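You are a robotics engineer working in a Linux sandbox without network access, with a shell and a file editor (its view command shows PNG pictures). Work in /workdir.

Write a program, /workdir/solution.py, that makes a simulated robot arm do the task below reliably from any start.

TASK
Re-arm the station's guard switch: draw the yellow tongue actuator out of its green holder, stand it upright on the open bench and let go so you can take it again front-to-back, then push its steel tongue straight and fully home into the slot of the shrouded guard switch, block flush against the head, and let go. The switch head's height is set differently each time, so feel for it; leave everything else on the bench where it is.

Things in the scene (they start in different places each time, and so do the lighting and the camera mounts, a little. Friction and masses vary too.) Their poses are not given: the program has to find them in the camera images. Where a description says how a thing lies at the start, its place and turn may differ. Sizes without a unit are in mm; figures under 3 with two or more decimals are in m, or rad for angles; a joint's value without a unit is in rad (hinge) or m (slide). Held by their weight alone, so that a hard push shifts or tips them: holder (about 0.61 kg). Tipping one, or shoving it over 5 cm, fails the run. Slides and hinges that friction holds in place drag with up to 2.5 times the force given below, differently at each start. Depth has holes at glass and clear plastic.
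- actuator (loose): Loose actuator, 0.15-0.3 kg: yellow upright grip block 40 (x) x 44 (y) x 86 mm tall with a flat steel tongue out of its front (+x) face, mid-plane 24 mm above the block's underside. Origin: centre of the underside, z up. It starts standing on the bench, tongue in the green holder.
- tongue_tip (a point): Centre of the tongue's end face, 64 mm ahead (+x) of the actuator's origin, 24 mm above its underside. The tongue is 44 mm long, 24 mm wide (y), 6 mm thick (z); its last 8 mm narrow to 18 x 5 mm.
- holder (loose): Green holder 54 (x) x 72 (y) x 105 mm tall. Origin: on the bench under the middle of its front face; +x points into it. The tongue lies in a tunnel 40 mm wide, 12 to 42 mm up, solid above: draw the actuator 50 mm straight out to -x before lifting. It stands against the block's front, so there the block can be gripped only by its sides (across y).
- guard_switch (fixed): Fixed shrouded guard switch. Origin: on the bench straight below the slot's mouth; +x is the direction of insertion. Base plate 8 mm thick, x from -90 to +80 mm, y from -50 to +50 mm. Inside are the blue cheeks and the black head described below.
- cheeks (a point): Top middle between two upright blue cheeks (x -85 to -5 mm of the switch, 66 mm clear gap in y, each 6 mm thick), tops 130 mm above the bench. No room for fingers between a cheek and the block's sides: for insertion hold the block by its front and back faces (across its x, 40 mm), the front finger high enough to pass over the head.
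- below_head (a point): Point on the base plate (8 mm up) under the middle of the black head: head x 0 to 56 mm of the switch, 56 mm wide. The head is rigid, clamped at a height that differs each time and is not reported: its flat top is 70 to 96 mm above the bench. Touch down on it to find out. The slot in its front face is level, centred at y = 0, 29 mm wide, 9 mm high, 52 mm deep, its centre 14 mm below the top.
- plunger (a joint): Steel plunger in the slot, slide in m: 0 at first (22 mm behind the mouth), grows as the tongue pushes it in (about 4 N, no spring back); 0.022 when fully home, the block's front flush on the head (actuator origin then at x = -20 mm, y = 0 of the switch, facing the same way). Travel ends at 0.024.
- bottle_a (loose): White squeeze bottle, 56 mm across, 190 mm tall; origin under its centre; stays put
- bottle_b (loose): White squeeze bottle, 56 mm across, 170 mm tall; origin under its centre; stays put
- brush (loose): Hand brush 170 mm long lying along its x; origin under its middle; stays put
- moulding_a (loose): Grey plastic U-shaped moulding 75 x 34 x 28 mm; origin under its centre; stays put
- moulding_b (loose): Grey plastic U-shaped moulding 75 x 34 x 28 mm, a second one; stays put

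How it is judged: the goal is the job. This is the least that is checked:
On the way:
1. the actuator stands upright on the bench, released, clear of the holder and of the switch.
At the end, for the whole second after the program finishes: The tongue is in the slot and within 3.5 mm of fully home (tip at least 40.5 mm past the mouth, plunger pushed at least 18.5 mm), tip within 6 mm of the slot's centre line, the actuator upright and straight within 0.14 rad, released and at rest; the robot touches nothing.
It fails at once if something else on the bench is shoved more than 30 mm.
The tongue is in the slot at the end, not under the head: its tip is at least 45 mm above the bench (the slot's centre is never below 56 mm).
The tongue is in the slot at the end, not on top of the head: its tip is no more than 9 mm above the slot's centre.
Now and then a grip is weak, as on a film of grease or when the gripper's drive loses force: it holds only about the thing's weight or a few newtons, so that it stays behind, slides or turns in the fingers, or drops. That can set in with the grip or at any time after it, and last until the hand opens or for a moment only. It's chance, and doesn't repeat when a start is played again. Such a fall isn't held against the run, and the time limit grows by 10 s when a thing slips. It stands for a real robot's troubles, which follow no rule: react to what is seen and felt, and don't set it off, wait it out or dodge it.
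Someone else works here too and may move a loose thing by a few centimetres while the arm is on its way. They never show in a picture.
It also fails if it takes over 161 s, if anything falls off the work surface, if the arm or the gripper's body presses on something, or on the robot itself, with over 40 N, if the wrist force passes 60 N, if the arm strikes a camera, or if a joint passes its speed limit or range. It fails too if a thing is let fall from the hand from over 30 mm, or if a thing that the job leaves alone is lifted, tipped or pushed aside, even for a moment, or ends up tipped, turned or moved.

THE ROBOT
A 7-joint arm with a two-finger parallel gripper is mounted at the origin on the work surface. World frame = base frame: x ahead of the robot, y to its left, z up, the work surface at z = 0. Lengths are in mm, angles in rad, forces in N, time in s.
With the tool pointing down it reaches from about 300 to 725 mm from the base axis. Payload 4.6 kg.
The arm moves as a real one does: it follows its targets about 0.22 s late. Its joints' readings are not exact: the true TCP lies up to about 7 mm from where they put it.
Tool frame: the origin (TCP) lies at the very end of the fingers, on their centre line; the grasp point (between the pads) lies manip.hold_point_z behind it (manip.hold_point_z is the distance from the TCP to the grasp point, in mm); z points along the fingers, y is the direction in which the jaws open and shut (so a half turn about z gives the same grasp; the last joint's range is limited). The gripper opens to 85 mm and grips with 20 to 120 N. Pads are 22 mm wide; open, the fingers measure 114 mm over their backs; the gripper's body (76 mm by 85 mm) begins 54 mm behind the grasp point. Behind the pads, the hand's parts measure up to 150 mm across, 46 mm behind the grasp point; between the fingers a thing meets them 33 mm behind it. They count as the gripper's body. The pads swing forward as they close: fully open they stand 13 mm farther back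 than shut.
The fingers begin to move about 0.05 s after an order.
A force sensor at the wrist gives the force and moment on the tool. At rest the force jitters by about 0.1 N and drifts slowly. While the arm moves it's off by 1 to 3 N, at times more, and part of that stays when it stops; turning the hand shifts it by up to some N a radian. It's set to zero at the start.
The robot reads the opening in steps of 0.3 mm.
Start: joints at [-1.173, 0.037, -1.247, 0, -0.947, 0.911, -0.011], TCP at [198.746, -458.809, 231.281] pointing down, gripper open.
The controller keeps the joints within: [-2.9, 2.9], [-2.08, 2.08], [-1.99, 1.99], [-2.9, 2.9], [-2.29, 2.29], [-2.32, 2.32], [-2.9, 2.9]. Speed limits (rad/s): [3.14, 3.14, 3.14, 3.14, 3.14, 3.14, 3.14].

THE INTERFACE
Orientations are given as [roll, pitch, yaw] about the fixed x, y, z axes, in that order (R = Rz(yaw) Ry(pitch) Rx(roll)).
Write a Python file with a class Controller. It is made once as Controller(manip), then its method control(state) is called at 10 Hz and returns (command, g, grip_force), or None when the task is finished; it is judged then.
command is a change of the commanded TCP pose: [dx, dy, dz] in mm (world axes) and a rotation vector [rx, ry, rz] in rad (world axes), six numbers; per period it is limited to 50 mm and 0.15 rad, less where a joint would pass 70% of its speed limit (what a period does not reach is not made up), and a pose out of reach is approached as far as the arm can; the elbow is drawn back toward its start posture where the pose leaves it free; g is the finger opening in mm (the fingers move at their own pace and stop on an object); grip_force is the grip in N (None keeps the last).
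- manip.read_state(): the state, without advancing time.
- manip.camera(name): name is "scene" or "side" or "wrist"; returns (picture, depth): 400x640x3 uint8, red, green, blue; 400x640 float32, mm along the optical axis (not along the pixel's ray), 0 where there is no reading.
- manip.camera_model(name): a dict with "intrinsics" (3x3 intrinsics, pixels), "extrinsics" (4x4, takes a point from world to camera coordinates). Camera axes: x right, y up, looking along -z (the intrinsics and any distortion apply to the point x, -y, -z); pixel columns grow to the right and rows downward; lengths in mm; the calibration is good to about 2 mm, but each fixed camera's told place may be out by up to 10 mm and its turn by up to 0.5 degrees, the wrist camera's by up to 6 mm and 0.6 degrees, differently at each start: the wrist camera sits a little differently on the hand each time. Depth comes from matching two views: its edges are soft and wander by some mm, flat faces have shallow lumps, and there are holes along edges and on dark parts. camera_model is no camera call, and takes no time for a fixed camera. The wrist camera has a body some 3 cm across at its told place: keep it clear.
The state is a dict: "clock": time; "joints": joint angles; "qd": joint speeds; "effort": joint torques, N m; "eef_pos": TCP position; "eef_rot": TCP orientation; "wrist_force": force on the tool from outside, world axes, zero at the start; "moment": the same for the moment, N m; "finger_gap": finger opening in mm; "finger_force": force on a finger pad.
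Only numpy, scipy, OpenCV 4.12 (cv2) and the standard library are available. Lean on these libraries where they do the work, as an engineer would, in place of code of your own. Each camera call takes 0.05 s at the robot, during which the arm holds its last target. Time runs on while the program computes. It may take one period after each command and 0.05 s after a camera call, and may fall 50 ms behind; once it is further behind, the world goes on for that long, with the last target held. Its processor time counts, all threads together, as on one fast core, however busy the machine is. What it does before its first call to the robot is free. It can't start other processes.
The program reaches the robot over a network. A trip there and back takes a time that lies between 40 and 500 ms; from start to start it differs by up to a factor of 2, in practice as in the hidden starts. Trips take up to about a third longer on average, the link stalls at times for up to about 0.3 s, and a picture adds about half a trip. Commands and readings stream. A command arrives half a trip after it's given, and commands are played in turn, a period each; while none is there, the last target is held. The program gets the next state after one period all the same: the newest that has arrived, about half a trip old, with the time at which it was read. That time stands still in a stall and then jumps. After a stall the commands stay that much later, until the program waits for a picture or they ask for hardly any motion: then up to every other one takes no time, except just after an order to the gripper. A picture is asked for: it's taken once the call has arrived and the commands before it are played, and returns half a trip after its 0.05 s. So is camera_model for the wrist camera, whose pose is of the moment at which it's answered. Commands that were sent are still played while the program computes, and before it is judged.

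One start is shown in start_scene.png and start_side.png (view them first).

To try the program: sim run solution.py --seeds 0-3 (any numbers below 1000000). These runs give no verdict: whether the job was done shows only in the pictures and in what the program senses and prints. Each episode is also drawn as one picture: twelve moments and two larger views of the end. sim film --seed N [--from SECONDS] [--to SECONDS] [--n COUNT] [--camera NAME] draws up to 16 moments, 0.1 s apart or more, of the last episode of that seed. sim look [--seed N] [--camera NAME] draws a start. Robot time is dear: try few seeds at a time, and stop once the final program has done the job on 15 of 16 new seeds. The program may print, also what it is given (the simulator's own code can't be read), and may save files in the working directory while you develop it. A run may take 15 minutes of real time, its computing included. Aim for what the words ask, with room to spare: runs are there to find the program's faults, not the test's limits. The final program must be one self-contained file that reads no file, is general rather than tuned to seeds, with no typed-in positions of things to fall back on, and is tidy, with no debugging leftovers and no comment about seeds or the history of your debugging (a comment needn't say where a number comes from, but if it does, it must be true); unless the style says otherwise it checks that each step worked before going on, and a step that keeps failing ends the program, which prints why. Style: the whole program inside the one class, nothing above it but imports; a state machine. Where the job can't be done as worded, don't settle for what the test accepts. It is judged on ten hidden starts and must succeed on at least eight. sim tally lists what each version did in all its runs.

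View /workdir/start_scene.png

View /workdir/start_side.png

```bash
cd /workdir; ls -la; sim --help; sim run --help; sim film --help; sim look --help; nproc; python3 -c "import matplotlib; print('mpl')"
```

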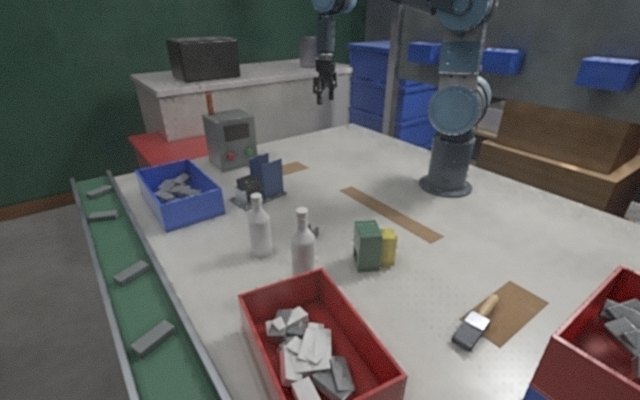

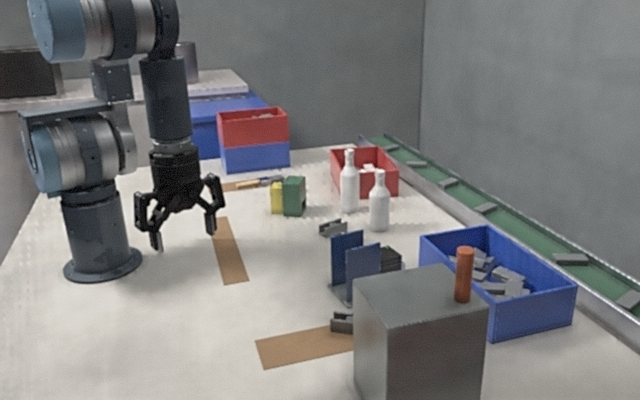

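```text
total 712
drwxr-xr-x  3 agent agent   4096 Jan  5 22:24 .
drwxr-xr-x 23 root  root    4096 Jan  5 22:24 ..
drwxr-xr-x  2 agent agent   4096 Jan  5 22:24 pics
-rw-r--r--  1 agent agent 358381 Jan  1  1970 start_scene.png
-rw-r--r--  1 agent agent 355801 Jan  1  1970 start_side.png
usage: sim [-h] {run,look,film,tally} ...

positional arguments:
  {run,look,film,tally}

options:
  -h, --help            show this help message and exit
usage: sim run [-h] [--seeds SEEDS] [--film] program

positional arguments:
  program

options:
  -h, --help     show this help message and exit
  --seeds SEEDS
  --film
usage: sim film [-h] [--seed SEED] [--from START] [--to STOP] [--n N]
                [--camera CAMERA]

options:
  -h, --help       show this help message and exit
  --seed SEED
  --from START
  --to STOP
  --n N
  --camera CAMERA
usage: sim look [-h] [--seed SEED] [--camera CAMERA]

options:
  -h, --help       show this help message and exit
  --seed SEED
  --camera CAMERA
4
Traceback (most recent call last):
  File "<string>", line 1, in <module>
    import matplotlib; print('mpl')
    ^^^^^^^^^^^^^^^^^
ModuleNotFoundError: No module named 'matplotlib'
```

```bash
cd /workdir; for s in 1 2 3 4 5 6; do sim look --seed $s --camera scene; sim look --seed $s --camera side; done; sim look --seed 1 --camera wrist; ls pics; python3 -c "import cv2,scipy,numpy;print(cv2.__version__,scipy.__version__,numpy.__version__)"
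```

```text
picture: /workdir/pics/look_1.png
picture: /workdir/pics/look_2.png
picture: /workdir/pics/look_3.png
picture: /workdir/pics/look_4.png
picture: /workdir/pics/look_5.png
picture: /workdir/pics/look_6.png
picture: /workdir/pics/look_7.png
picture: /workdir/pics/look_8.png
picture: /workdir/pics/look_9.png
picture: /workdir/pics/look_10.png
picture: /workdir/pics/look_11.png
picture: /workdir/pics/look_12.png
picture: /workdir/pics/look_13.png
look_1.png
look_10.png
look_11.png
look_12.png
look_13.png
look_2.png
look_3.png
look_4.png
look_5.png
look_6.png
look_7.png
look_8.png
look_9.png
4.12.0 1.16.1 2.3.5
```

```bash
cd /workdir; python3 -c "
import cv2,numpy as np
im=[cv2.imread(f'pics/look_{i}.png') for i in range(1,14)]
print(im[0].shape)
cv2.imwrite('m1.png',np.vstack([np.hstack(im[0:6:2]),np.hstack(im[1:6:2]),np.hstack(im[6:12:2]),np.hstack(im[7:12:2])]))"
```

View /workdir/m1.png

View /workdir/pics/look_13.png

```text
(400, 640, 3)
```

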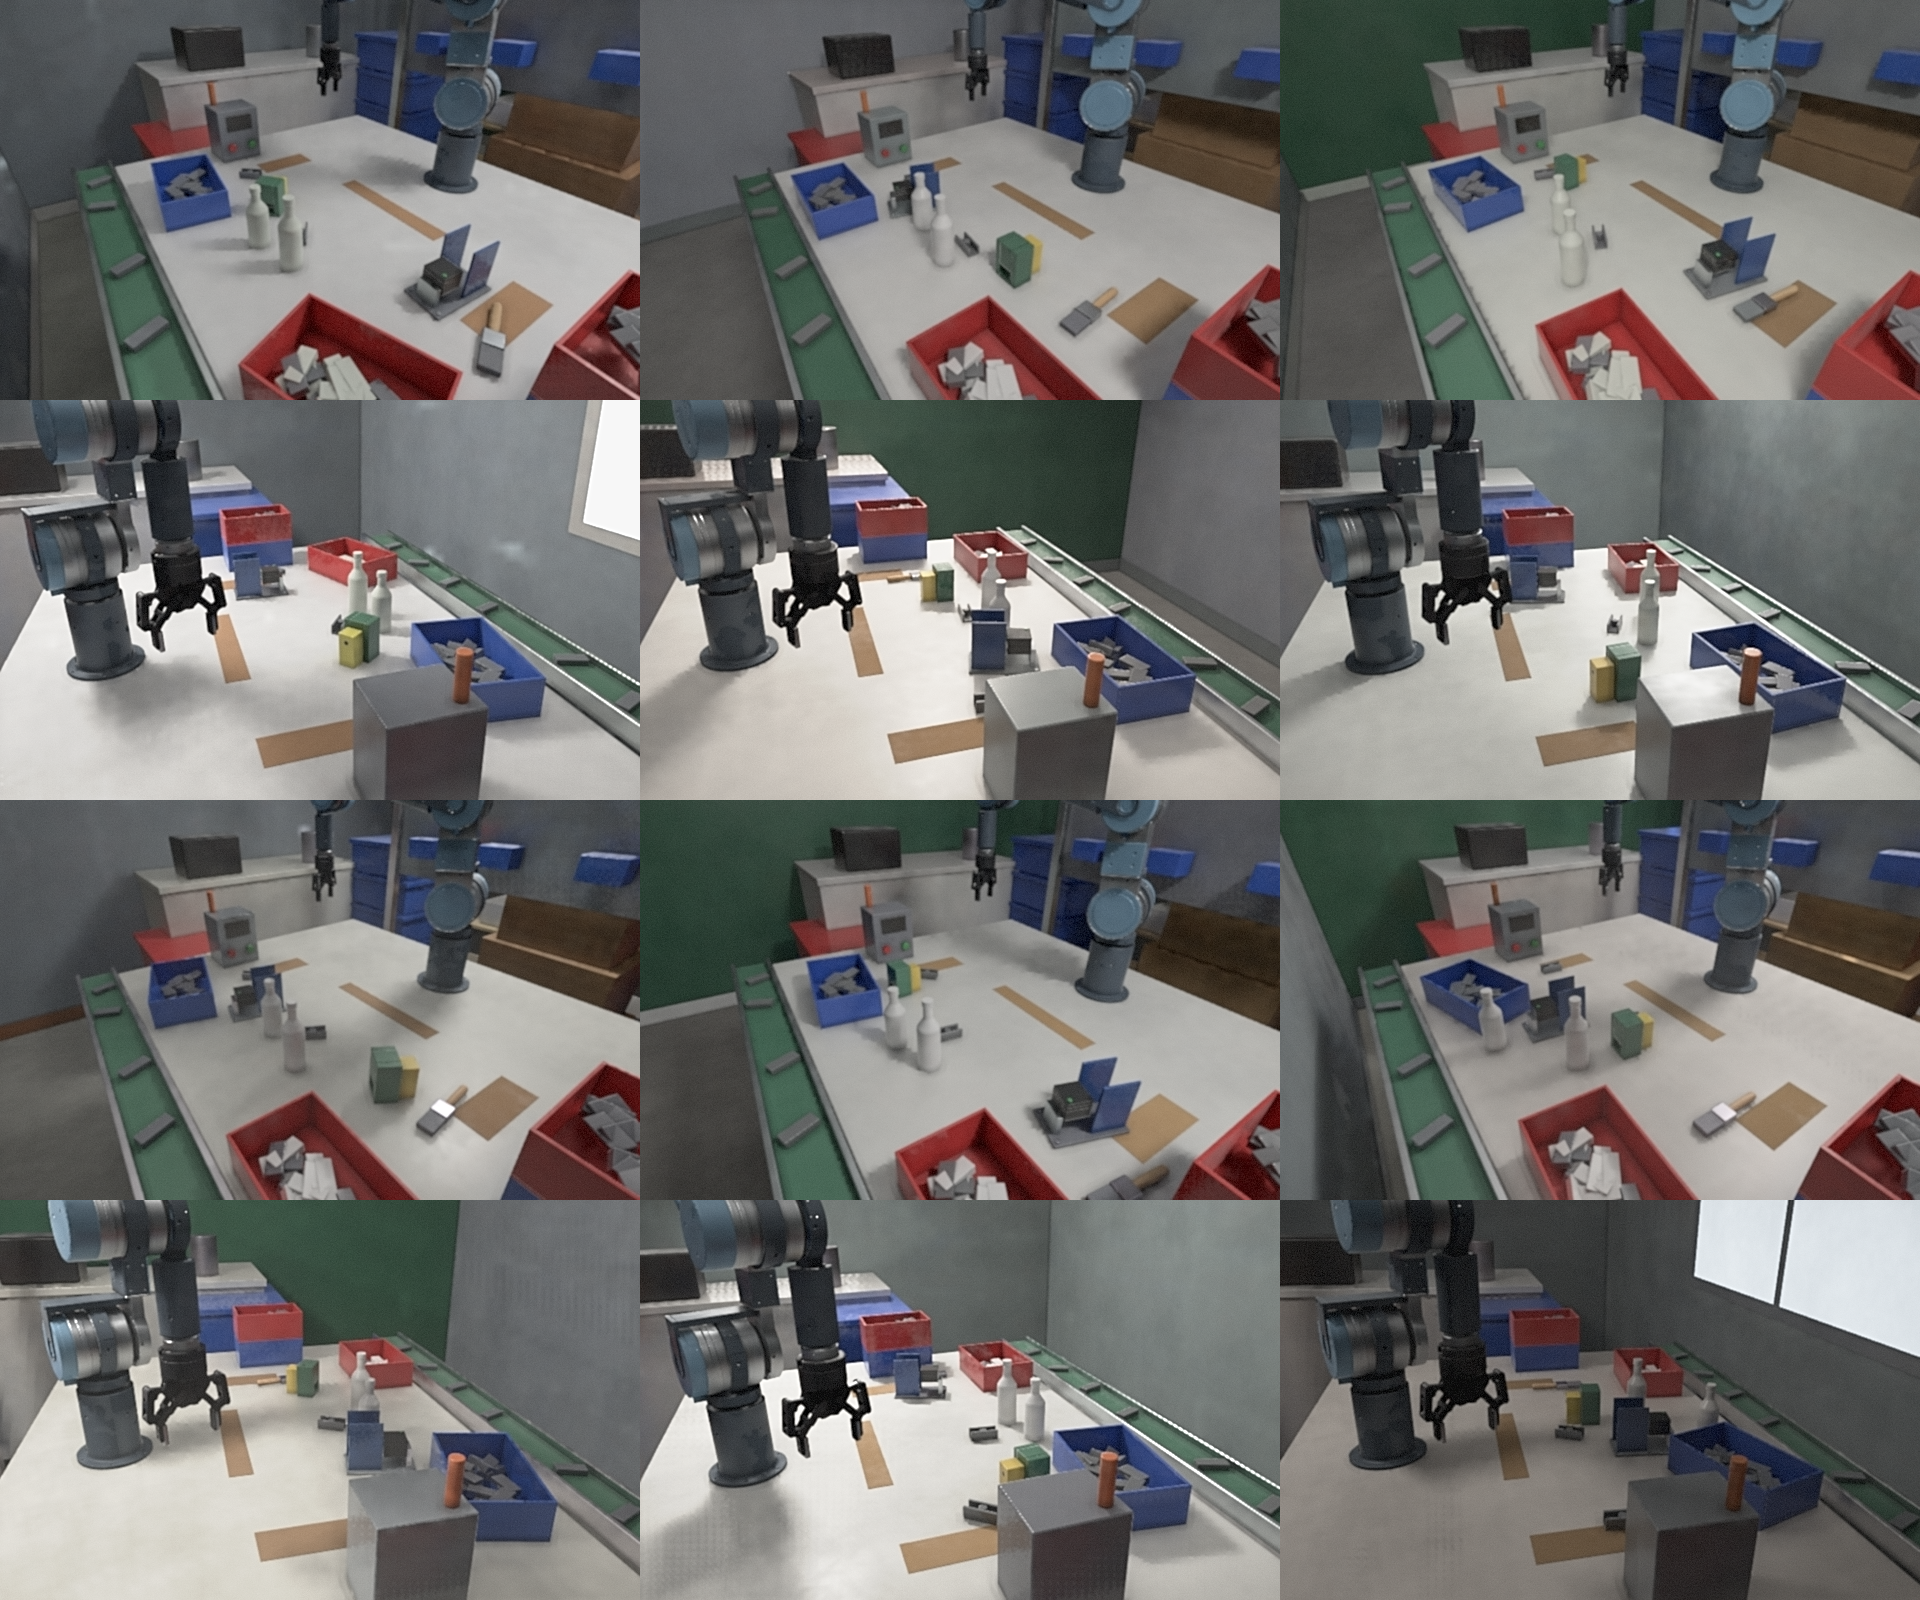

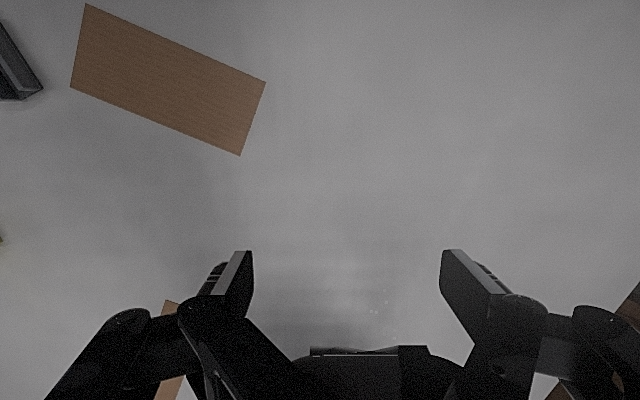

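```bash
cd /workdir; mkdir -p d; cat > probe0.py <<'E'
import numpy as np, pickle, time, os
class Controller:
    def __init__(s,m): s.m=m
    def control(s,st):
        m=s.m
        np.set_printoptions(precision=3,suppress=True)
        print(st, m.hold_point_z, [a for a in dir(m) if not a.startswith('_')])
        o={'st':st}
        for c in ['scene','side','wrist']:
            o[c]=(m.camera(c),m.camera_model(c)); print(c,o[c][1], m.read_state()['clock'])
        fn='d/p0_%d.pkl'%(int(o['scene'][0][0].sum())%100000); print(fn)
        pickle.dump(o,open(fn,'wb'))
        return None
E
sim run probe0.py --seeds 0-7 > o.txt; head -70 o.txt; grep -E "pkl|seed" o.txt; ls d
```

```text
seed 0: ran (3.23 s)
  peaks (forces smoothed over 0.04 s; joint_speed as a share of its limit): {'wrist_N': 0.04, 'joint_speed': 0.0}
  printed:
    {'clock': 0.0, 'joints': array([-1.173,  0.037, -1.247,  0.   , -0.947,  0.911, -0.011]), 'qd': array([-0.001, -0.001, -0.001, -0.   ,  0.001,  0.002,  0.   ]), 'effort': array([ -0.024, -50.773,  48.27 ,  -2.422,   5.217,   0.057,   0.024]), 'eef_pos': array([ 198.695, -458.623,  231.023]), 'eef_rot': array([-3.142,  0.001, -1.162]), 'wrist_force': array([0., 0., 0.]), 'moment': array([-0.003, -0.002, -0.005]), 'finger_force': 0.0, 'finger_gap': 85.43999999999998} 18.700000000000003 ['Unreachable', 'camera', 'camera_model', 'hold_point_z', 'read_state']
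    scene {'intrinsics': array([[353.057,   0.   , 320.203],
           [  0.   , 353.057, 203.332],
           [  0.   ,   0.   ,   1.   ]]), 'extrinsics': array([[   -0.831,     0.556,     0.011,   466.089],
           [   -0.284,    -0.442,     0.851,    71.362],
           [    0.478,     0.704,     0.526, -1268.268],
           [    0.   ,     0.   ,     0.   ,     1.   ]])} 0.375
    side {'intrinsics': array([[529.741,   0.   , 324.037],
           [  0.   , 529.741, 196.891],
           [  0.   ,   0.   ,   1.   ]]), 'extrinsics': array([[    0.961,    -0.278,     0.006,  -555.701],
           [    0.096,     0.351,     0.932,  -137.02 ],
           [   -0.261,    -0.894,     0.364, -1329.428],
           [    0.   ,     0.   ,     0.   ,     1.   ]])} 0.9167
    wrist {'intrinsics': array([[312.242,   0.   , 317.33 ],
           [  0.   , 312.242, 194.294],
           [  0.   ,   0.   ,   1.   ]]), 'extrinsics': array([[  -0.918,   -0.397,   -0.001,   18.144],
           [   0.383,   -0.883,   -0.27 , -447.339],
           [   0.107,   -0.248,    0.963, -513.586],
           [   0.   ,    0.   ,    0.   ,    1.   ]])} 1.775
    d/p0_73981.pkl
seed 1: ran (3.38 s)
  peaks (forces smoothed over 0.04 s; joint_speed as a share of its limit): {'wrist_N': 0.04, 'joint_speed': 0.0}
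  printed:
    {'clock': 0.0, 'joints': array([-1.173,  0.037, -1.247,  0.   , -0.947,  0.911, -0.011]), 'qd': array([-0.001, -0.   ,  0.001,  0.001,  0.001,  0.001,  0.001]), 'effort': array([ -0.021, -50.747,  48.282,  -2.391,   5.24 ,   0.067,   0.024]), 'eef_pos': array([ 198.692, -458.614,  231.016]), 'eef_rot': array([-3.142,  0.001, -1.162]), 'wrist_force': array([0., 0., 0.]), 'moment': array([ 0.004, -0.01 ,  0.003]), 'finger_force': 0.0, 'finger_gap': 85.43999999999998} 18.700000000000003 ['Unreachable', 'camera', 'camera_model', 'hold_point_z', 'read_state']
    scene {'intrinsics': array([[353.057,   0.   , 320.203],
           [  0.   , 353.057, 203.332],
           [  0.   ,   0.   ,   1.   ]]), 'extrinsics': array([[   -0.819,     0.574,     0.007,   460.186],
           [   -0.289,    -0.423,     0.859,    87.799],
           [    0.495,     0.701,     0.513, -1243.017],
           [    0.   ,     0.   ,     0.   ,     1.   ]])} 0.4
    side {'intrinsics': array([[529.741,   0.   , 324.037],
           [  0.   , 529.741, 196.891],
           [  0.   ,   0.   ,   1.   ]]), 'extrinsics': array([[    0.956,    -0.292,    -0.027,  -548.232],
           [    0.134,     0.353,     0.926,  -156.916],
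           [   -0.261,    -0.889,     0.377, -1323.755],
           [    0.   ,     0.   ,     0.   ,     1.   ]])} 0.975
    wrist {'intrinsics': array([[312.242,   0.   , 317.33 ],
           [  0.   , 312.242, 194.294],
           [  0.   ,   0.   ,   1.   ]]), 'extrinsics': array([[  -0.918,   -0.397,   -0.001,   18.144],
           [   0.383,   -0.883,   -0.27 , -447.338],
           [   0.107,   -0.248,    0.963, -513.591],
           [   0.   ,    0.   ,    0.   ,    1.   ]])} 1.9083
    d/p0_22106.pkl
seed 2: ran (4.2 s)
  peaks (forces smoothed over 0.04 s; joint_speed as a share of its limit): {'wrist_N': 0.04, 'joint_speed': 0.0}
  printed:
    {'clock': 0.0, 'joints': array([-1.173,  0.037, -1.247,  0.   , -0.947,  0.911, -0.011]), 'qd': array([ 0.001,  0.   ,  0.001, -0.001,  0.001,  0.   ,  0.   ]), 'effort': array([ -0.025, -50.771,  48.243,  -2.423,   5.224,   0.058,  -0.004]), 'eef_pos': array([ 198.697, -458.608,  231.017]), 'eef_rot': array([-3.142,  0.001, -1.162]), 'wrist_force': array([0., 0., 0.]), 'moment': array([ 0.001,  0.006, -0.003]), 'finger_force': 0.0, 'finger_gap': 85.43999999999998} 18.700000000000003 ['Unreachable', 'camera', 'camera_model', 'hold_point_z', 'read_state']
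    scene {'intrinsics': array([[353.057,   0.   , 320.203],
           [  0.   , 353.057, 203.332],
           [  0.   ,   0.   ,   1.   ]]), 'extrinsics': array([[   -0.827,     0.562,    -0.021,   486.158],
           [   -0.303,    -0.414,     0.858,    91.713],
           [    0.474,     0.716,     0.512, -1270.425],
           [    0.   ,     0.   ,     0.   ,     1.   ]])} 0.55
    side {'intrinsics': array([[529.741,   0.   , 324.037],
           [  0.   , 529.741, 196.891],
           [  0.   ,   0.   ,   1.   ]]), 'extrinsics': array([[    0.957,    -0.289,     0.014,  -566.919],
           [    0.1  ,     0.375,     0.922,  -142.091],
           [   -0.272,    -0.881,     0.388, -1321.858],
           [    0.   ,     0.   ,     0.   ,     1.   ]])} 1.35
    wrist {'intrinsics': array([[312.242,   0.   , 317.33 ],
           [  0.   , 312.242, 194.294],
           [  0.   ,   0.   ,   1.   ]]), 'extrinsics': array([[  -0.918,   -0.397,   -0.001,   18.152],
           [   0.383,   -0.883,   -0.27 , -447.331],
           [   0.107,   -0.248,    0.963, -513.592],
           [   0.   ,    0.   ,    0.   ,    1.   ]])} 2.65
    d/p0_31037.pkl
seed 3: ran (4.21 s)
seed 0: ran (3.23 s)
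    d/p0_73981.pkl
seed 1: ran (3.38 s)
    d/p0_22106.pkl
seed 2: ran (4.2 s)
    d/p0_31037.pkl
seed 3: ran (4.21 s)
    d/p0_78637.pkl
seed 4: ran (4.21 s)
    d/p0_12879.pkl
seed 5: ran (4.2 s)
    d/p0_58045.pkl
seed 6: ran (3.86 s)
    d/p0_33083.pkl
seed 7: ran (3.76 s)
    d/p0_63526.pkl
p0_12879.pkl
p0_22106.pkl
p0_31037.pkl
p0_33083.pkl
p0_58045.pkl
p0_63526.pkl
p0_73981.pkl
p0_78637.pkl
```

```bash
cd /workdir; i=0; for f in $(grep pkl o.txt); do mv $f d/s$i.pkl; i=$((i+1)); done
cat > lib.py <<'E'
import numpy as np, cv2, pickle
from scipy.spatial.transform import Rotation as R
np.set_printoptions(precision=3,suppress=True,linewidth=170)
def cloud(d,m):
    K=m['intrinsics'];T=np.linalg.inv(m['extrinsics'])
    v,u=np.mgrid[:400,:640]
    P=np.stack([(u-K[0,2])/K[0,0]*d,-(v-K[1,2])/K[1,1]*d,-d],-1)
    return P@T[:3,:3].T+T[:3,3]
def top(Ps,Cs,x0,x1,y0,y1,res):
    W=int((y1-y0)/res);H=int((x1-x0)/res)
    im=np.zeros((H,W,3),np.uint8)
    o=np.argsort(Ps[:,2]);Ps=Ps[o];Cs=Cs[o]
    r=((x1-Ps[:,0])/res).astype(int);c=((y1-Ps[:,1])/res).astype(int)
    k=(r>=0)&(r<H)&(c>=0)&(c<W)
    im[r[k],c[k]]=Cs[k][:,::-1]
    return im
E
python3 - <<'E'
from lib import *
ims=[]
for s in range(8):
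    o=pickle.load(open(f'd/s{s}.pkl','rb'))
    Ps=[];Cs=[]
    for c in ['scene','side']:
        (im,d),m=o[c];P=cloud(d,m);k=(d>0)&(P[...,2]<300)
        Ps.append(P[k]);Cs.append(im[k])
        if s==0: print(c,np.linalg.inv(m['extrinsics'])[:3,3])
    t=top(np.vstack(Ps),np.vstack(Cs),-100,1000,-800,800,3.4)
    for r in (300,500,725): cv2.circle(t,(int(800/3.4),int(1000/3.4)),int(r/3.4),(0,255,255))
    ims.append(t)
    st=o['st'];T=np.eye(4);T[:3,:3]=R.from_euler('xyz',st['eef_rot']).as_matrix();T[:3,3]=st['eef_pos']
    if s<2:print(np.linalg.inv(T)@np.linalg.inv(o['wrist'][1]['extrinsics']))
cv2.imwrite('m1.png',np.vstack([np.hstack(ims[:4]),np.hstack(ims[4:])]))
o=pickle.load(open(f'd/s1.pkl','rb'))
cv2.imwrite('m2.png',np.hstack([cv2.applyColorMap(((o[c][0][1]*k)%256).astype(np.uint8),cv2.COLORMAP_JET)*(o[c][0][1]>0)[...,None] for c,k in [('scene',.5),('side',.5),('wrist',2)]]))
E
```

View /workdir/m1.png

View /workdir/m2.png

```text
scene [1013.583  665.301  600.715]
side [  200.355 -1295.161   614.307]
[[  -0.       0.963    0.27    69.651]
 [   1.      -0.       0.     -17.89 ]
 [   0.       0.27    -0.963 -142.509]
 [   0.       0.       0.       1.   ]]
[[  -0.       0.963    0.27    69.657]
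 [   1.      -0.       0.     -17.887]
 [   0.       0.27    -0.963 -142.525]
 [   0.       0.       0.       1.   ]]
```

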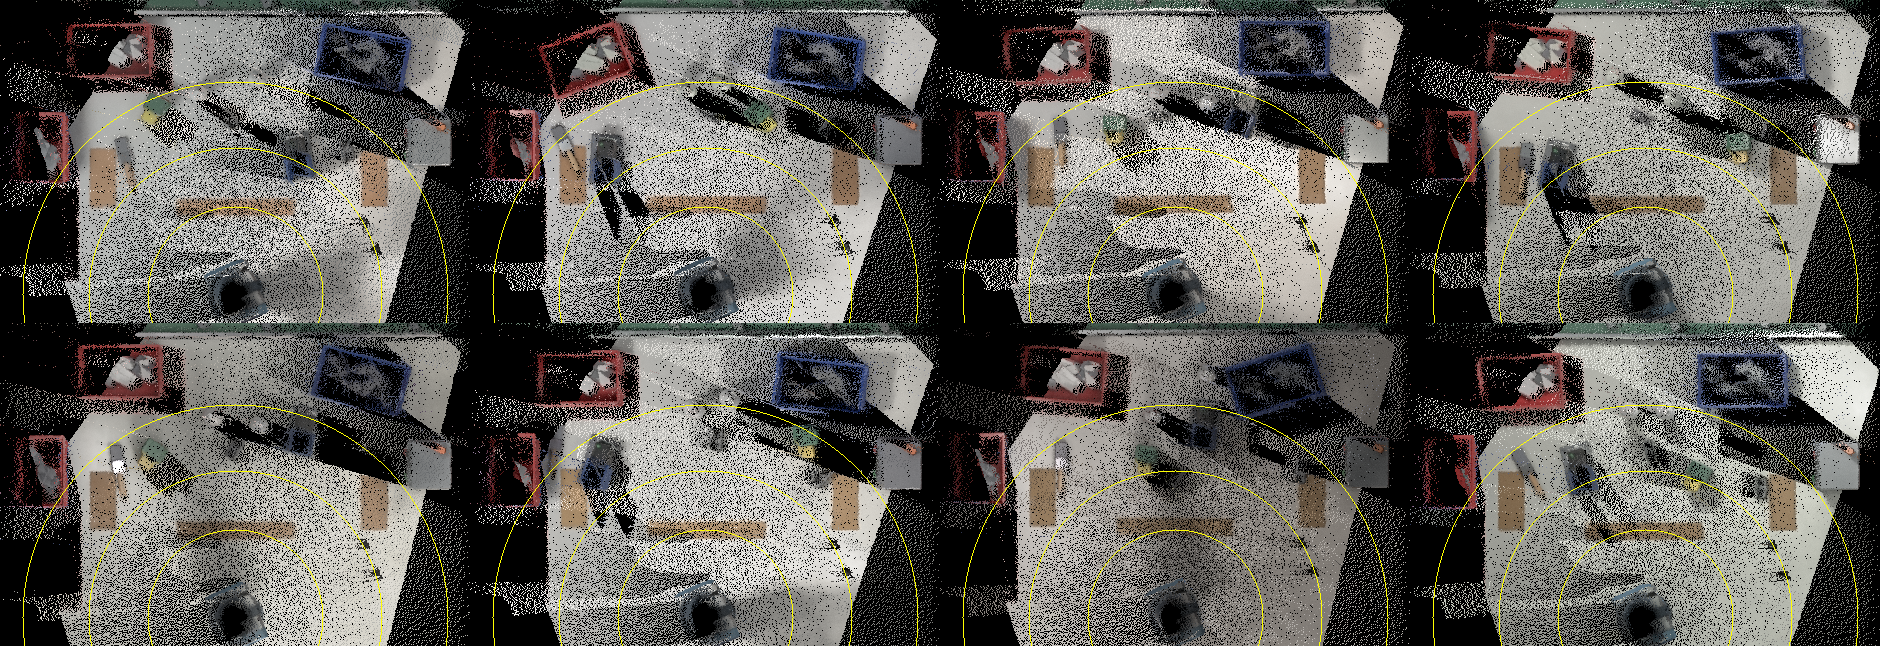

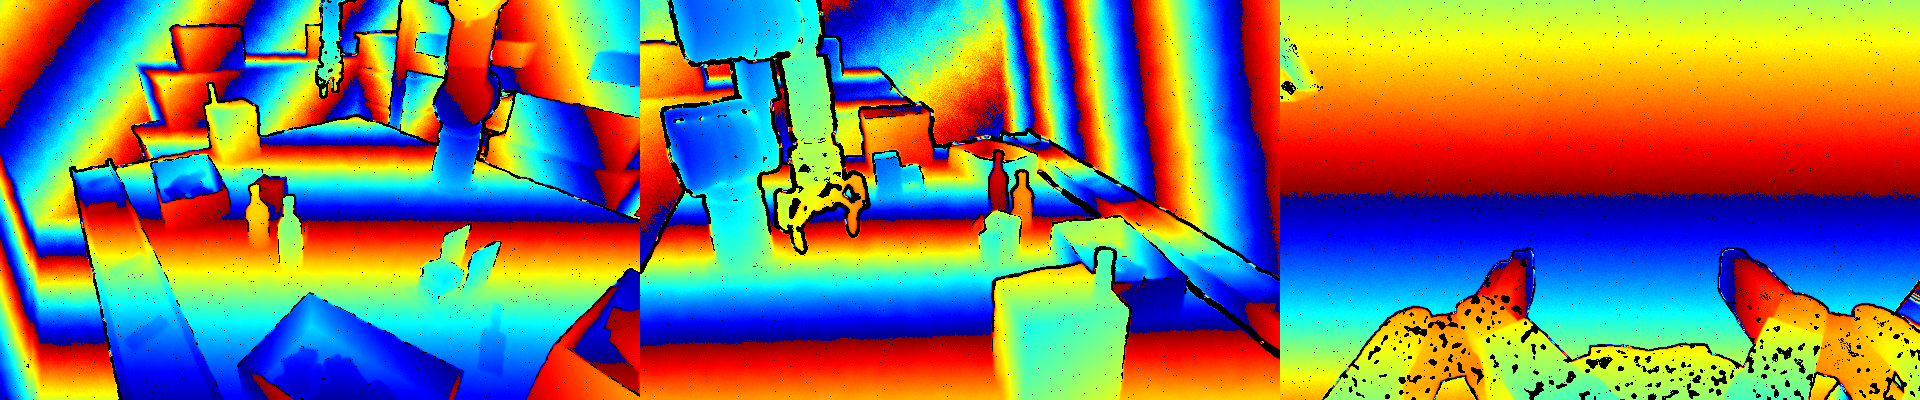

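```bash
cd /workdir; cat > t1.py <<'E'
from lib import *
from scipy import ndimage as ni
def clusters(P,cell=12):
    if len(P)==0: return []
    ij=((P[:,:2]-P[:,:2].min(0))/cell).astype(int)
    g=np.zeros(ij.max(0)+1,bool);g[ij[:,0],ij[:,1]]=1
    l,n=ni.label(g,np.ones((3,3)));l=l[ij[:,0],ij[:,1]]
    return sorted([P[l==i+1] for i in range(n)],key=len,reverse=True)
for s in range(8):
    o=pickle.load(open(f'd/s{s}.pkl','rb'));print('seed',s)
    Ps=[];Hs=[]
    for c in ['scene','side']:
        (im,d),m=o[c];P=cloud(d,m);r=np.hypot(P[...,0],P[...,1]);k=(d>0)&(r>250)&(r<800)&(P[...,0]>0)
        b=P[k&(abs(P[...,2])<20)];print('  bench',c,np.median(b[:,2]),b[:,2].std())
        Ps.append(np.c_[P[k],cv2.cvtColor(im,cv2.COLOR_RGB2HSV)[k]])
    P=np.vstack(Ps);z,h,sa,v=P[:,2:].T
    for n,k in dict(y=(h>18)&(h<36)&(sa>100)&(z>30)&(z<110),g=(h>50)&(h<90)&(sa>50)&(z>30)&(z<125),b=(h>100)&(h<125)&(sa>70)&(z>40)&(z<150)).items():
        for c in clusters(P[k],25)[:4]:
            if len(c)>20: print('  ',n,len(c),np.median(c,0).round(),'ext',np.ptp(c[:,:2],axis=0).round(),'top',np.percentile(c[:,2],98).round())
E
python3 t1.py
```

```text
seed 0
  bench scene 6.693119591501954 3.116795842620198
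  bench side 0.12698348527226244 3.7421260425332674
   y 233 [600. 289.  90.  26. 106. 169.] ext [33. 53.] top 94.0
   g 321 [646. 271. 111.  72.  53. 106.] ext [54. 66.] top 113.0
   g 31 [ 473. -578.   64.   64.   61.  105.] ext [22. 18.] top 73.0
   b 2378 [ 427. -248.   92.  111.  100.   92.] ext [ 98. 138.] top 126.0
   b 675 [461. 577.  67. 114. 100. 113.] ext [181. 115.] top 94.0
   b 44 [ 749. -273.   71.  113.  109.  122.] ext [16. 34.] top 90.0
seed 1
  bench scene -6.549957217293979 4.997147293843559
  bench side -5.144257304846747 3.5276533856134433
   y 317 [ 573. -227.   70.   27.  107.  147.] ext [51. 61.] top 81.0
   g 632 [ 621. -170.   93.   71.   59.   97.] ext [ 72. 110.] top 103.0
   g 50 [ 485. -579.   50.   66.   68.   76.] ext [30. 19.] top 63.0
   b 791 [ 725. -263.   65.  113.  110.  140.] ext [ 80. 220.] top 80.0
   b 684 [417. 301.  96. 111.  78. 114.] ext [ 79. 129.] top 121.0
   b 379 [488. 577.  72. 113. 117. 119.] ext [177. 147.] top 86.0
seed 2
  bench scene -7.751899060918959 5.156819038791418
  bench side 1.771039320561556 3.6295267660608315
   y 332 [529. 192.  66.  22. 110. 151.] ext [54. 59.] top 88.0
   g 645 [582. 218.  95.  71.  59.  96.] ext [52. 78.] top 98.0
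   g 40 [ 478. -572.   46.   65.   68.  100.] ext [30. 20.] top 57.0
   b 1318 [ 575. -248.   98.  112.   91.   73.] ext [ 99. 142.] top 128.0
   b 635 [459. 590.  69. 115.  97. 106.] ext [158. 127.] top 96.0
   b 232 [ 752. -236.   72.  114.  114.  114.] ext [30. 77.] top 90.0
seed 3
  bench scene -3.3575238841842747 4.104736312961406
  bench side -7.43791128858993 4.1817798283176035
   y 444 [ 466. -342.   54.   21.  119.  113.] ext [104. 132.] top 81.0
   g 686 [ 520. -316.   63.   70.   60.   94.] ext [ 52. 101.] top 104.0
   g 51 [ 484. -578.   61.   64.   71.  101.] ext [33. 17.] top 72.0
   g 28 [489. 305.  92.  67.  54.  80.] ext [18. 15.] top 94.0
   b 2106 [400. 285.  89. 111. 100. 101.] ext [120. 208.] top 122.0
   b 686 [ 722. -259.   66.  113.  124.  105.] ext [ 62. 131.] top 85.0
   b 341 [460. 583.  63. 113. 103.  98.] ext [169. 157.] top 77.0
seed 4
  bench scene 5.203185354263724 2.4679049499961034
  bench side -0.6514351063442518 3.4890222714461885
   y 255 [532. 319.  64.  22. 106. 117.] ext [43. 69.] top 87.0
   b 719 [ 586. -252.  111.  111.   78.   82.] ext [ 89. 138.] top 128.0
   b 662 [455. 584.  67. 113. 108. 128.] ext [182. 135.] top 93.0
seed 5
  bench scene 4.558072600717537 2.9205801087213956
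  bench side 9.213663986909125 2.7930747028641667
   y 408 [ 565. -354.   87.   23.  114.  170.] ext [ 83. 101.] top 97.0
   g 887 [ 618. -346.  101.   73.   64.  107.] ext [63. 99.] top 114.0
   g 43 [ 493. -577.   71.   65.   68.  110.] ext [23. 23.] top 80.0
   g 27 [582. 362.  96.  66.  55.  83.] ext [15. 11.] top 98.0
   b 3370 [485. 401.  93. 112.  98. 103.] ext [193. 310.] top 132.0
   b 1000 [ 714. -275.   78.  114.   92.  140.] ext [114. 194.] top 98.0
seed 6
  bench scene 1.788900875952038 3.0997944003964304
  bench side 1.884575931929703 3.3420932545002273
   y 347 [502.  91.  68.  23. 118.  84.] ext [38. 45.] top 91.0
   g 221 [553.  94. 107.  71.  54.  70.] ext [46. 59.] top 109.0
   g 27 [ 496. -574.   64.   59.   59.   82.] ext [20. 26.] top 73.0
   b 1953 [ 704. -246.   72.  114.  114.   68.] ext [110. 213.] top 91.0
   b 638 [ 614. -115.  112.  112.   85.   42.] ext [136. 142.] top 129.0
   b 604 [464. 590.  68. 114. 114.  74.] ext [159. 103.] top 93.0
seed 7
  bench scene 0.7616479992548193 3.7386529910223807
  bench side 2.1631836435668674 3.0836804759186642
   y 382 [ 450. -164.   67.   25.  108.  144.] ext [48. 55.] top 89.0
   g 277 [ 507. -158.   95.   71.   57.   92.] ext [54. 69.] top 108.0
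   g 41 [ 473. -572.   62.   63.   66.   98.] ext [29. 17.] top 73.0
   b 1651 [458. 248.  77. 111. 105. 109.] ext [181. 512.] top 123.0
   b 1059 [ 723. -197.   72.  113.  106.  123.] ext [ 85. 202.] top 89.0
```

```bash
cd /workdir; cat > probe1.py <<'E'
import numpy as np, pickle, cv2
from scipy import ndimage as ni
from scipy.spatial.transform import Rotation as R
def cloud(d,m):
    K=m['intrinsics'];T=np.linalg.inv(m['extrinsics'])
    v,u=np.mgrid[:400,:640]
    P=np.stack([(u-K[0,2])/K[0,0]*d,-(v-K[1,2])/K[1,1]*d,-d],-1)
    return P@T[:3,:3].T+T[:3,3]
def dense(P,r):
    from scipy.spatial import cKDTree
    t=cKDTree(P[:,:2]);n=t.query_ball_point(P[:,:2],r,return_length=True)
    return np.median(P[t.query_ball_point(P[n.argmax(),:2],r),:2],0)
def down(y): return R.from_euler('xyz',[np.pi,0,y])
class Controller:
    def __init__(s,m):
        s.m=m;s.g=85;s.f=20;s.gen=s.run();s.log=[];s.shots=[];s.p=None
    def control(s,st):
        s.st=st
        if s.p is None: s.p=st['eef_pos'].copy();s.r=R.from_euler('xyz',st['eef_rot'])
        p,r=s.p.copy(),s.r
        try: next(s.gen)
        except StopIteration:
            fn='d/p1_%d.pkl'%s.id;print(fn)
            pickle.dump((s.log,s.shots),open(fn,'wb'));return None
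        s.log.append((st,s.p.copy(),s.r.as_euler('xyz'),s.g))
        return np.r_[s.p-p,(s.r*r.inv()).as_rotvec()],s.g,s.f
    def go(s,p,r,v=200,w=.7):
        p0,r0=s.p.copy(),s.r;p=np.array(p,float);rv=(r*r0.inv()).as_rotvec()
        n=int(max(np.linalg.norm(p-p0)/v,np.linalg.norm(rv)/w)*10)+3
        for i in range(1,n+1):
            a=(1-np.cos(np.pi*i/n))/2;s.p=p0+a*(p-p0);s.r=R.from_rotvec(a*rv)*r0;yield
    def wait(s,n):
        for i in range(n): yield
    def shot(s,n):
        yield from s.wait(6)
        s.shots.append((n,s.m.camera('wrist'),s.m.camera_model('wrist'),s.m.read_state()))
        print(n,s.st['clock'],(s.shots[-1][3]['eef_pos']-s.p).round(2),(R.from_euler('xyz',s.shots[-1][3]['eef_rot'])*s.r.inv()).as_rotvec().round(4),s.st['joints'].round(2),s.st['wrist_force'].round(1))
    def run(s):
        Ps=[]
        for c in ['scene','side']:
            im,d=s.m.camera(c);P=cloud(d,s.m.camera_model(c));r=np.hypot(P[...,0],P[...,1]);k=(d>0)&(r>250)&(r<800)&(P[...,0]>0)
            P[...,2]-=np.median(P[k&(abs(P[...,2])<20)][:,2]);s.id=int(im.sum())%100000
            Ps.append(np.c_[P[k],cv2.cvtColor(im,cv2.COLOR_RGB2HSV)[k]])
        P=np.vstack(Ps);z,h,sa,v=P[:,2:].T
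        y=dense(P[(h>18)&(h<36)&(sa>80)&(z>40)&(z<100)],40)
        g=dense(P[(h>50)&(h<90)&(sa>30)&(z>90)&(z<115)],50)
        b=dense(P[(h>100)&(h<125)&(sa>50)&(z>104)&(z<140)],100)
        ya=np.arctan2(*(g-y)[::-1]);print(y,g,b,ya)
        yield from s.shot('open')
        s.g=40;yield from s.wait(8);yield from s.shot('half')
        s.g=0;yield from s.wait(8);yield from s.shot('shut')
        s.g=85
        yield from s.go([*y,235],down(ya));yield from s.shot('a235')
        yield from s.go([*y,130],down(ya));yield from s.shot('a130')
        yield from s.go([*y,235],down(ya))
        yb=np.arctan2(b[1],b[0])*.5
        yield from s.go([*b,235],down(yb));yield from s.shot('s235')
        yield from s.go([*b,200],down(yb+1.57));yield from s.shot('s200+')
        yield from s.go([*b,150],down(yb+1.57));yield from s.shot('s150+')
        yield from s.go([*b,150],down(yb-1.57));yield from s.shot('s150-')
        e=np.array([np.cos(yb),np.sin(yb)])
        yield from s.go([*(b-110*e),150],down(yb-1.57));yield from s.shot('s150back')
        s.g=0
        yield from s.go([400,0,150],down(0));yield from s.go([400,0,14],down(0));yield from s.shot('low')
        f0=s.st['wrist_force'][2]
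        while s.st['wrist_force'][2]-f0<4 and s.p[2]>-10:
            s.p[2]-=.2;yield
        yield from s.wait(12)
        for i in range(20): s.p[2]+=.2;yield
        yield from s.go([400,0,50],down(0))
E
sim run probe1.py --seeds 1-2 | tee o.txt;  i=1; for f in $(grep pkl o.txt); do mv $f d/q$i.pkl; i=$((i+1)); done
```

```text
seed 1: ran (50.23 s)
  peaks (forces smoothed over 0.04 s; joint_speed as a share of its limit): {'wrist_N': 40.77, 'joint_speed': 0.49}
  printed:
    [ 573.90916898 -224.83090512] [ 616.63421492 -182.85718397] [419.74350155 309.2299667 ] 0.7765278442986188
    open 1.575 [ 0.  0. -0.] [ 0. -0. -0.] [-1.17  0.04 -1.25  0.   -0.95  0.91 -0.01] [ 0.1  0.  -0.1]
    half 3.9083 [-0.  0.  0.] [ 0. -0. -0.] [-1.17  0.04 -1.25  0.   -0.95  0.91 -0.01] [-0.   0.   0.3]
    shut 6.2333 [ 0.  0. -0.] [ 0. -0.  0.] [-1.17  0.04 -1.25  0.   -0.95  0.91 -0.01] [ 0.1  0.1 -0.2]
    a235 10.7583 [ 0.11 -0.22  0.36] [ 0.0004 -0.0007 -0.    ] [-0.38  0.41 -0.86  0.   -0.75  1.12 -1.16] [-0.5  5.1 -0.2]
    a130 13.0917 [ 0.1  -0.2   0.27] [ 0.0004 -0.0006  0.0001] [-0.38  0.41 -1.07  0.   -0.74  0.92 -1.16] [-0.1  5.6 -0.1]
    s235 18.4167 [ 0.05 -0.2   0.27] [ 0.0002 -0.0007 -0.    ] [ 0.62  0.1  -1.18 -0.   -0.91  0.95  0.3 ] [0.7 3.9 0. ]
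    s200+ 22.45 [ 0.07 -0.19  0.27] [ 0.0007  0.0001 -0.    ] [ 0.62  0.1  -1.25 -0.   -0.91  0.88 -1.26] [-3.2  5.   0.1]
    s150+ 24.475 [ 0.06 -0.19  0.28] [0.0007 0.0001 0.    ] [ 0.62  0.1  -1.35  0.   -0.89  0.8  -1.26] [-3.2  4.8 -0.2]
    s150- 30.7 [ 0.06 -0.2   0.26] [-0.0007 -0.0002 -0.    ] [ 0.62  0.1  -1.35 -0.   -0.89  0.79  1.87] [-0.   0.1  0.1]
    s150back 33.0333 [ 0.09 -0.18  0.26] [-0.0006 -0.0002 -0.    ] [ 0.7  -0.21 -1.63 -0.   -1.05  0.68  1.95] [-0.5 -0.1  0.1]
    low 37.4583 [ 0.05 -0.19  0.27] [-0.0001 -0.0007 -0.    ] [-0.01 -0.19 -1.91 -0.   -0.98  0.45 -0.01] [1.5 3.3 0.4]
    d/p1_66888.pkl
seed 2: ran (56.08 s)
  peaks (forces smoothed over 0.04 s; joint_speed as a share of its limit): {'wrist_N': 47.09, 'joint_speed': 0.33}
  printed:
    [529.57562881 194.80810658] [584.31177874 210.56572299] [ 578.88374181 -235.12501392] 0.2803037040124665
    open 1.95 [-0.01 -0.   -0.  ] [-0.  0. -0.] [-1.17  0.04 -1.25  0.   -0.95  0.91 -0.01] [-0.  -0.1  0.1]
    half 4.6583 [ 0.   -0.01  0.  ] [-0. -0. -0.] [-1.17  0.04 -1.25  0.   -0.95  0.91 -0.01] [0.1 0.  0.1]
    shut 7.3583 [-0.   -0.01 -0.  ] [-0. -0.  0.] [-1.17  0.04 -1.25  0.   -0.95  0.91 -0.01] [-0.  -0.   0.1]
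    a235 13.1583 [ 0.05 -0.2   0.26] [ 0.0001 -0.0007 -0.    ] [ 0.34  0.23 -1.05  0.   -0.85  1.01  0.06] [-0.2  1.4 -0. ]
    a130 15.8667 [ 0.13 -0.17  0.29] [ 0.0002 -0.0009 -0.    ] [ 0.34  0.24 -1.24 -0.   -0.82  0.84  0.06] [-0.5  1.7 -0.1]
    s235 20.9667 [ 0.13 -0.24  0.41] [-0.0003 -0.0009 -0.    ] [-0.39  0.44 -0.84 -0.   -0.73  1.13 -0.2 ] [0.5 0.4 0.3]
    s200+ 25.3667 [-0.01 -0.18  0.2 ] [ 0.0007 -0.0001 -0.    ] [-0.4   0.44 -0.91  0.   -0.73  1.07 -1.75] [-1.8  1.5  0.1]
    s150+ 27.7667 [ 0.05 -0.19  0.24] [ 0.0007 -0.0002  0.    ] [-0.4   0.43 -0.99  0.   -0.73  0.99 -1.77] [-1.6  1.3 -0.7]
    s150- 34.375 [ 0.03 -0.2   0.27] [-0.0007  0.0002 -0.    ] [-0.39  0.44 -1.   -0.   -0.73  0.97  1.36] [-0.6 -0.6  0.4]
    s150back 37.075 [ 0.05 -0.21  0.26] [-0.0007  0.0002 -0.    ] [-0.43  0.12 -1.33 -0.   -0.89  0.8   1.33] [-0.4  0.1 -0. ]
    low 42.675 [ 0.05 -0.19  0.26] [-0.0001 -0.0007  0.    ] [-0.01 -0.2  -1.9  -0.   -0.98  0.46 -0.01] [-0.3  0.2 -0.6]
    d/p1_14947.pkl
seed 1 drawn, picture: /workdir/pics/film_10_1.png
seed 2 drawn, picture: /workdir/pics/film_10_2.png
2 run
```

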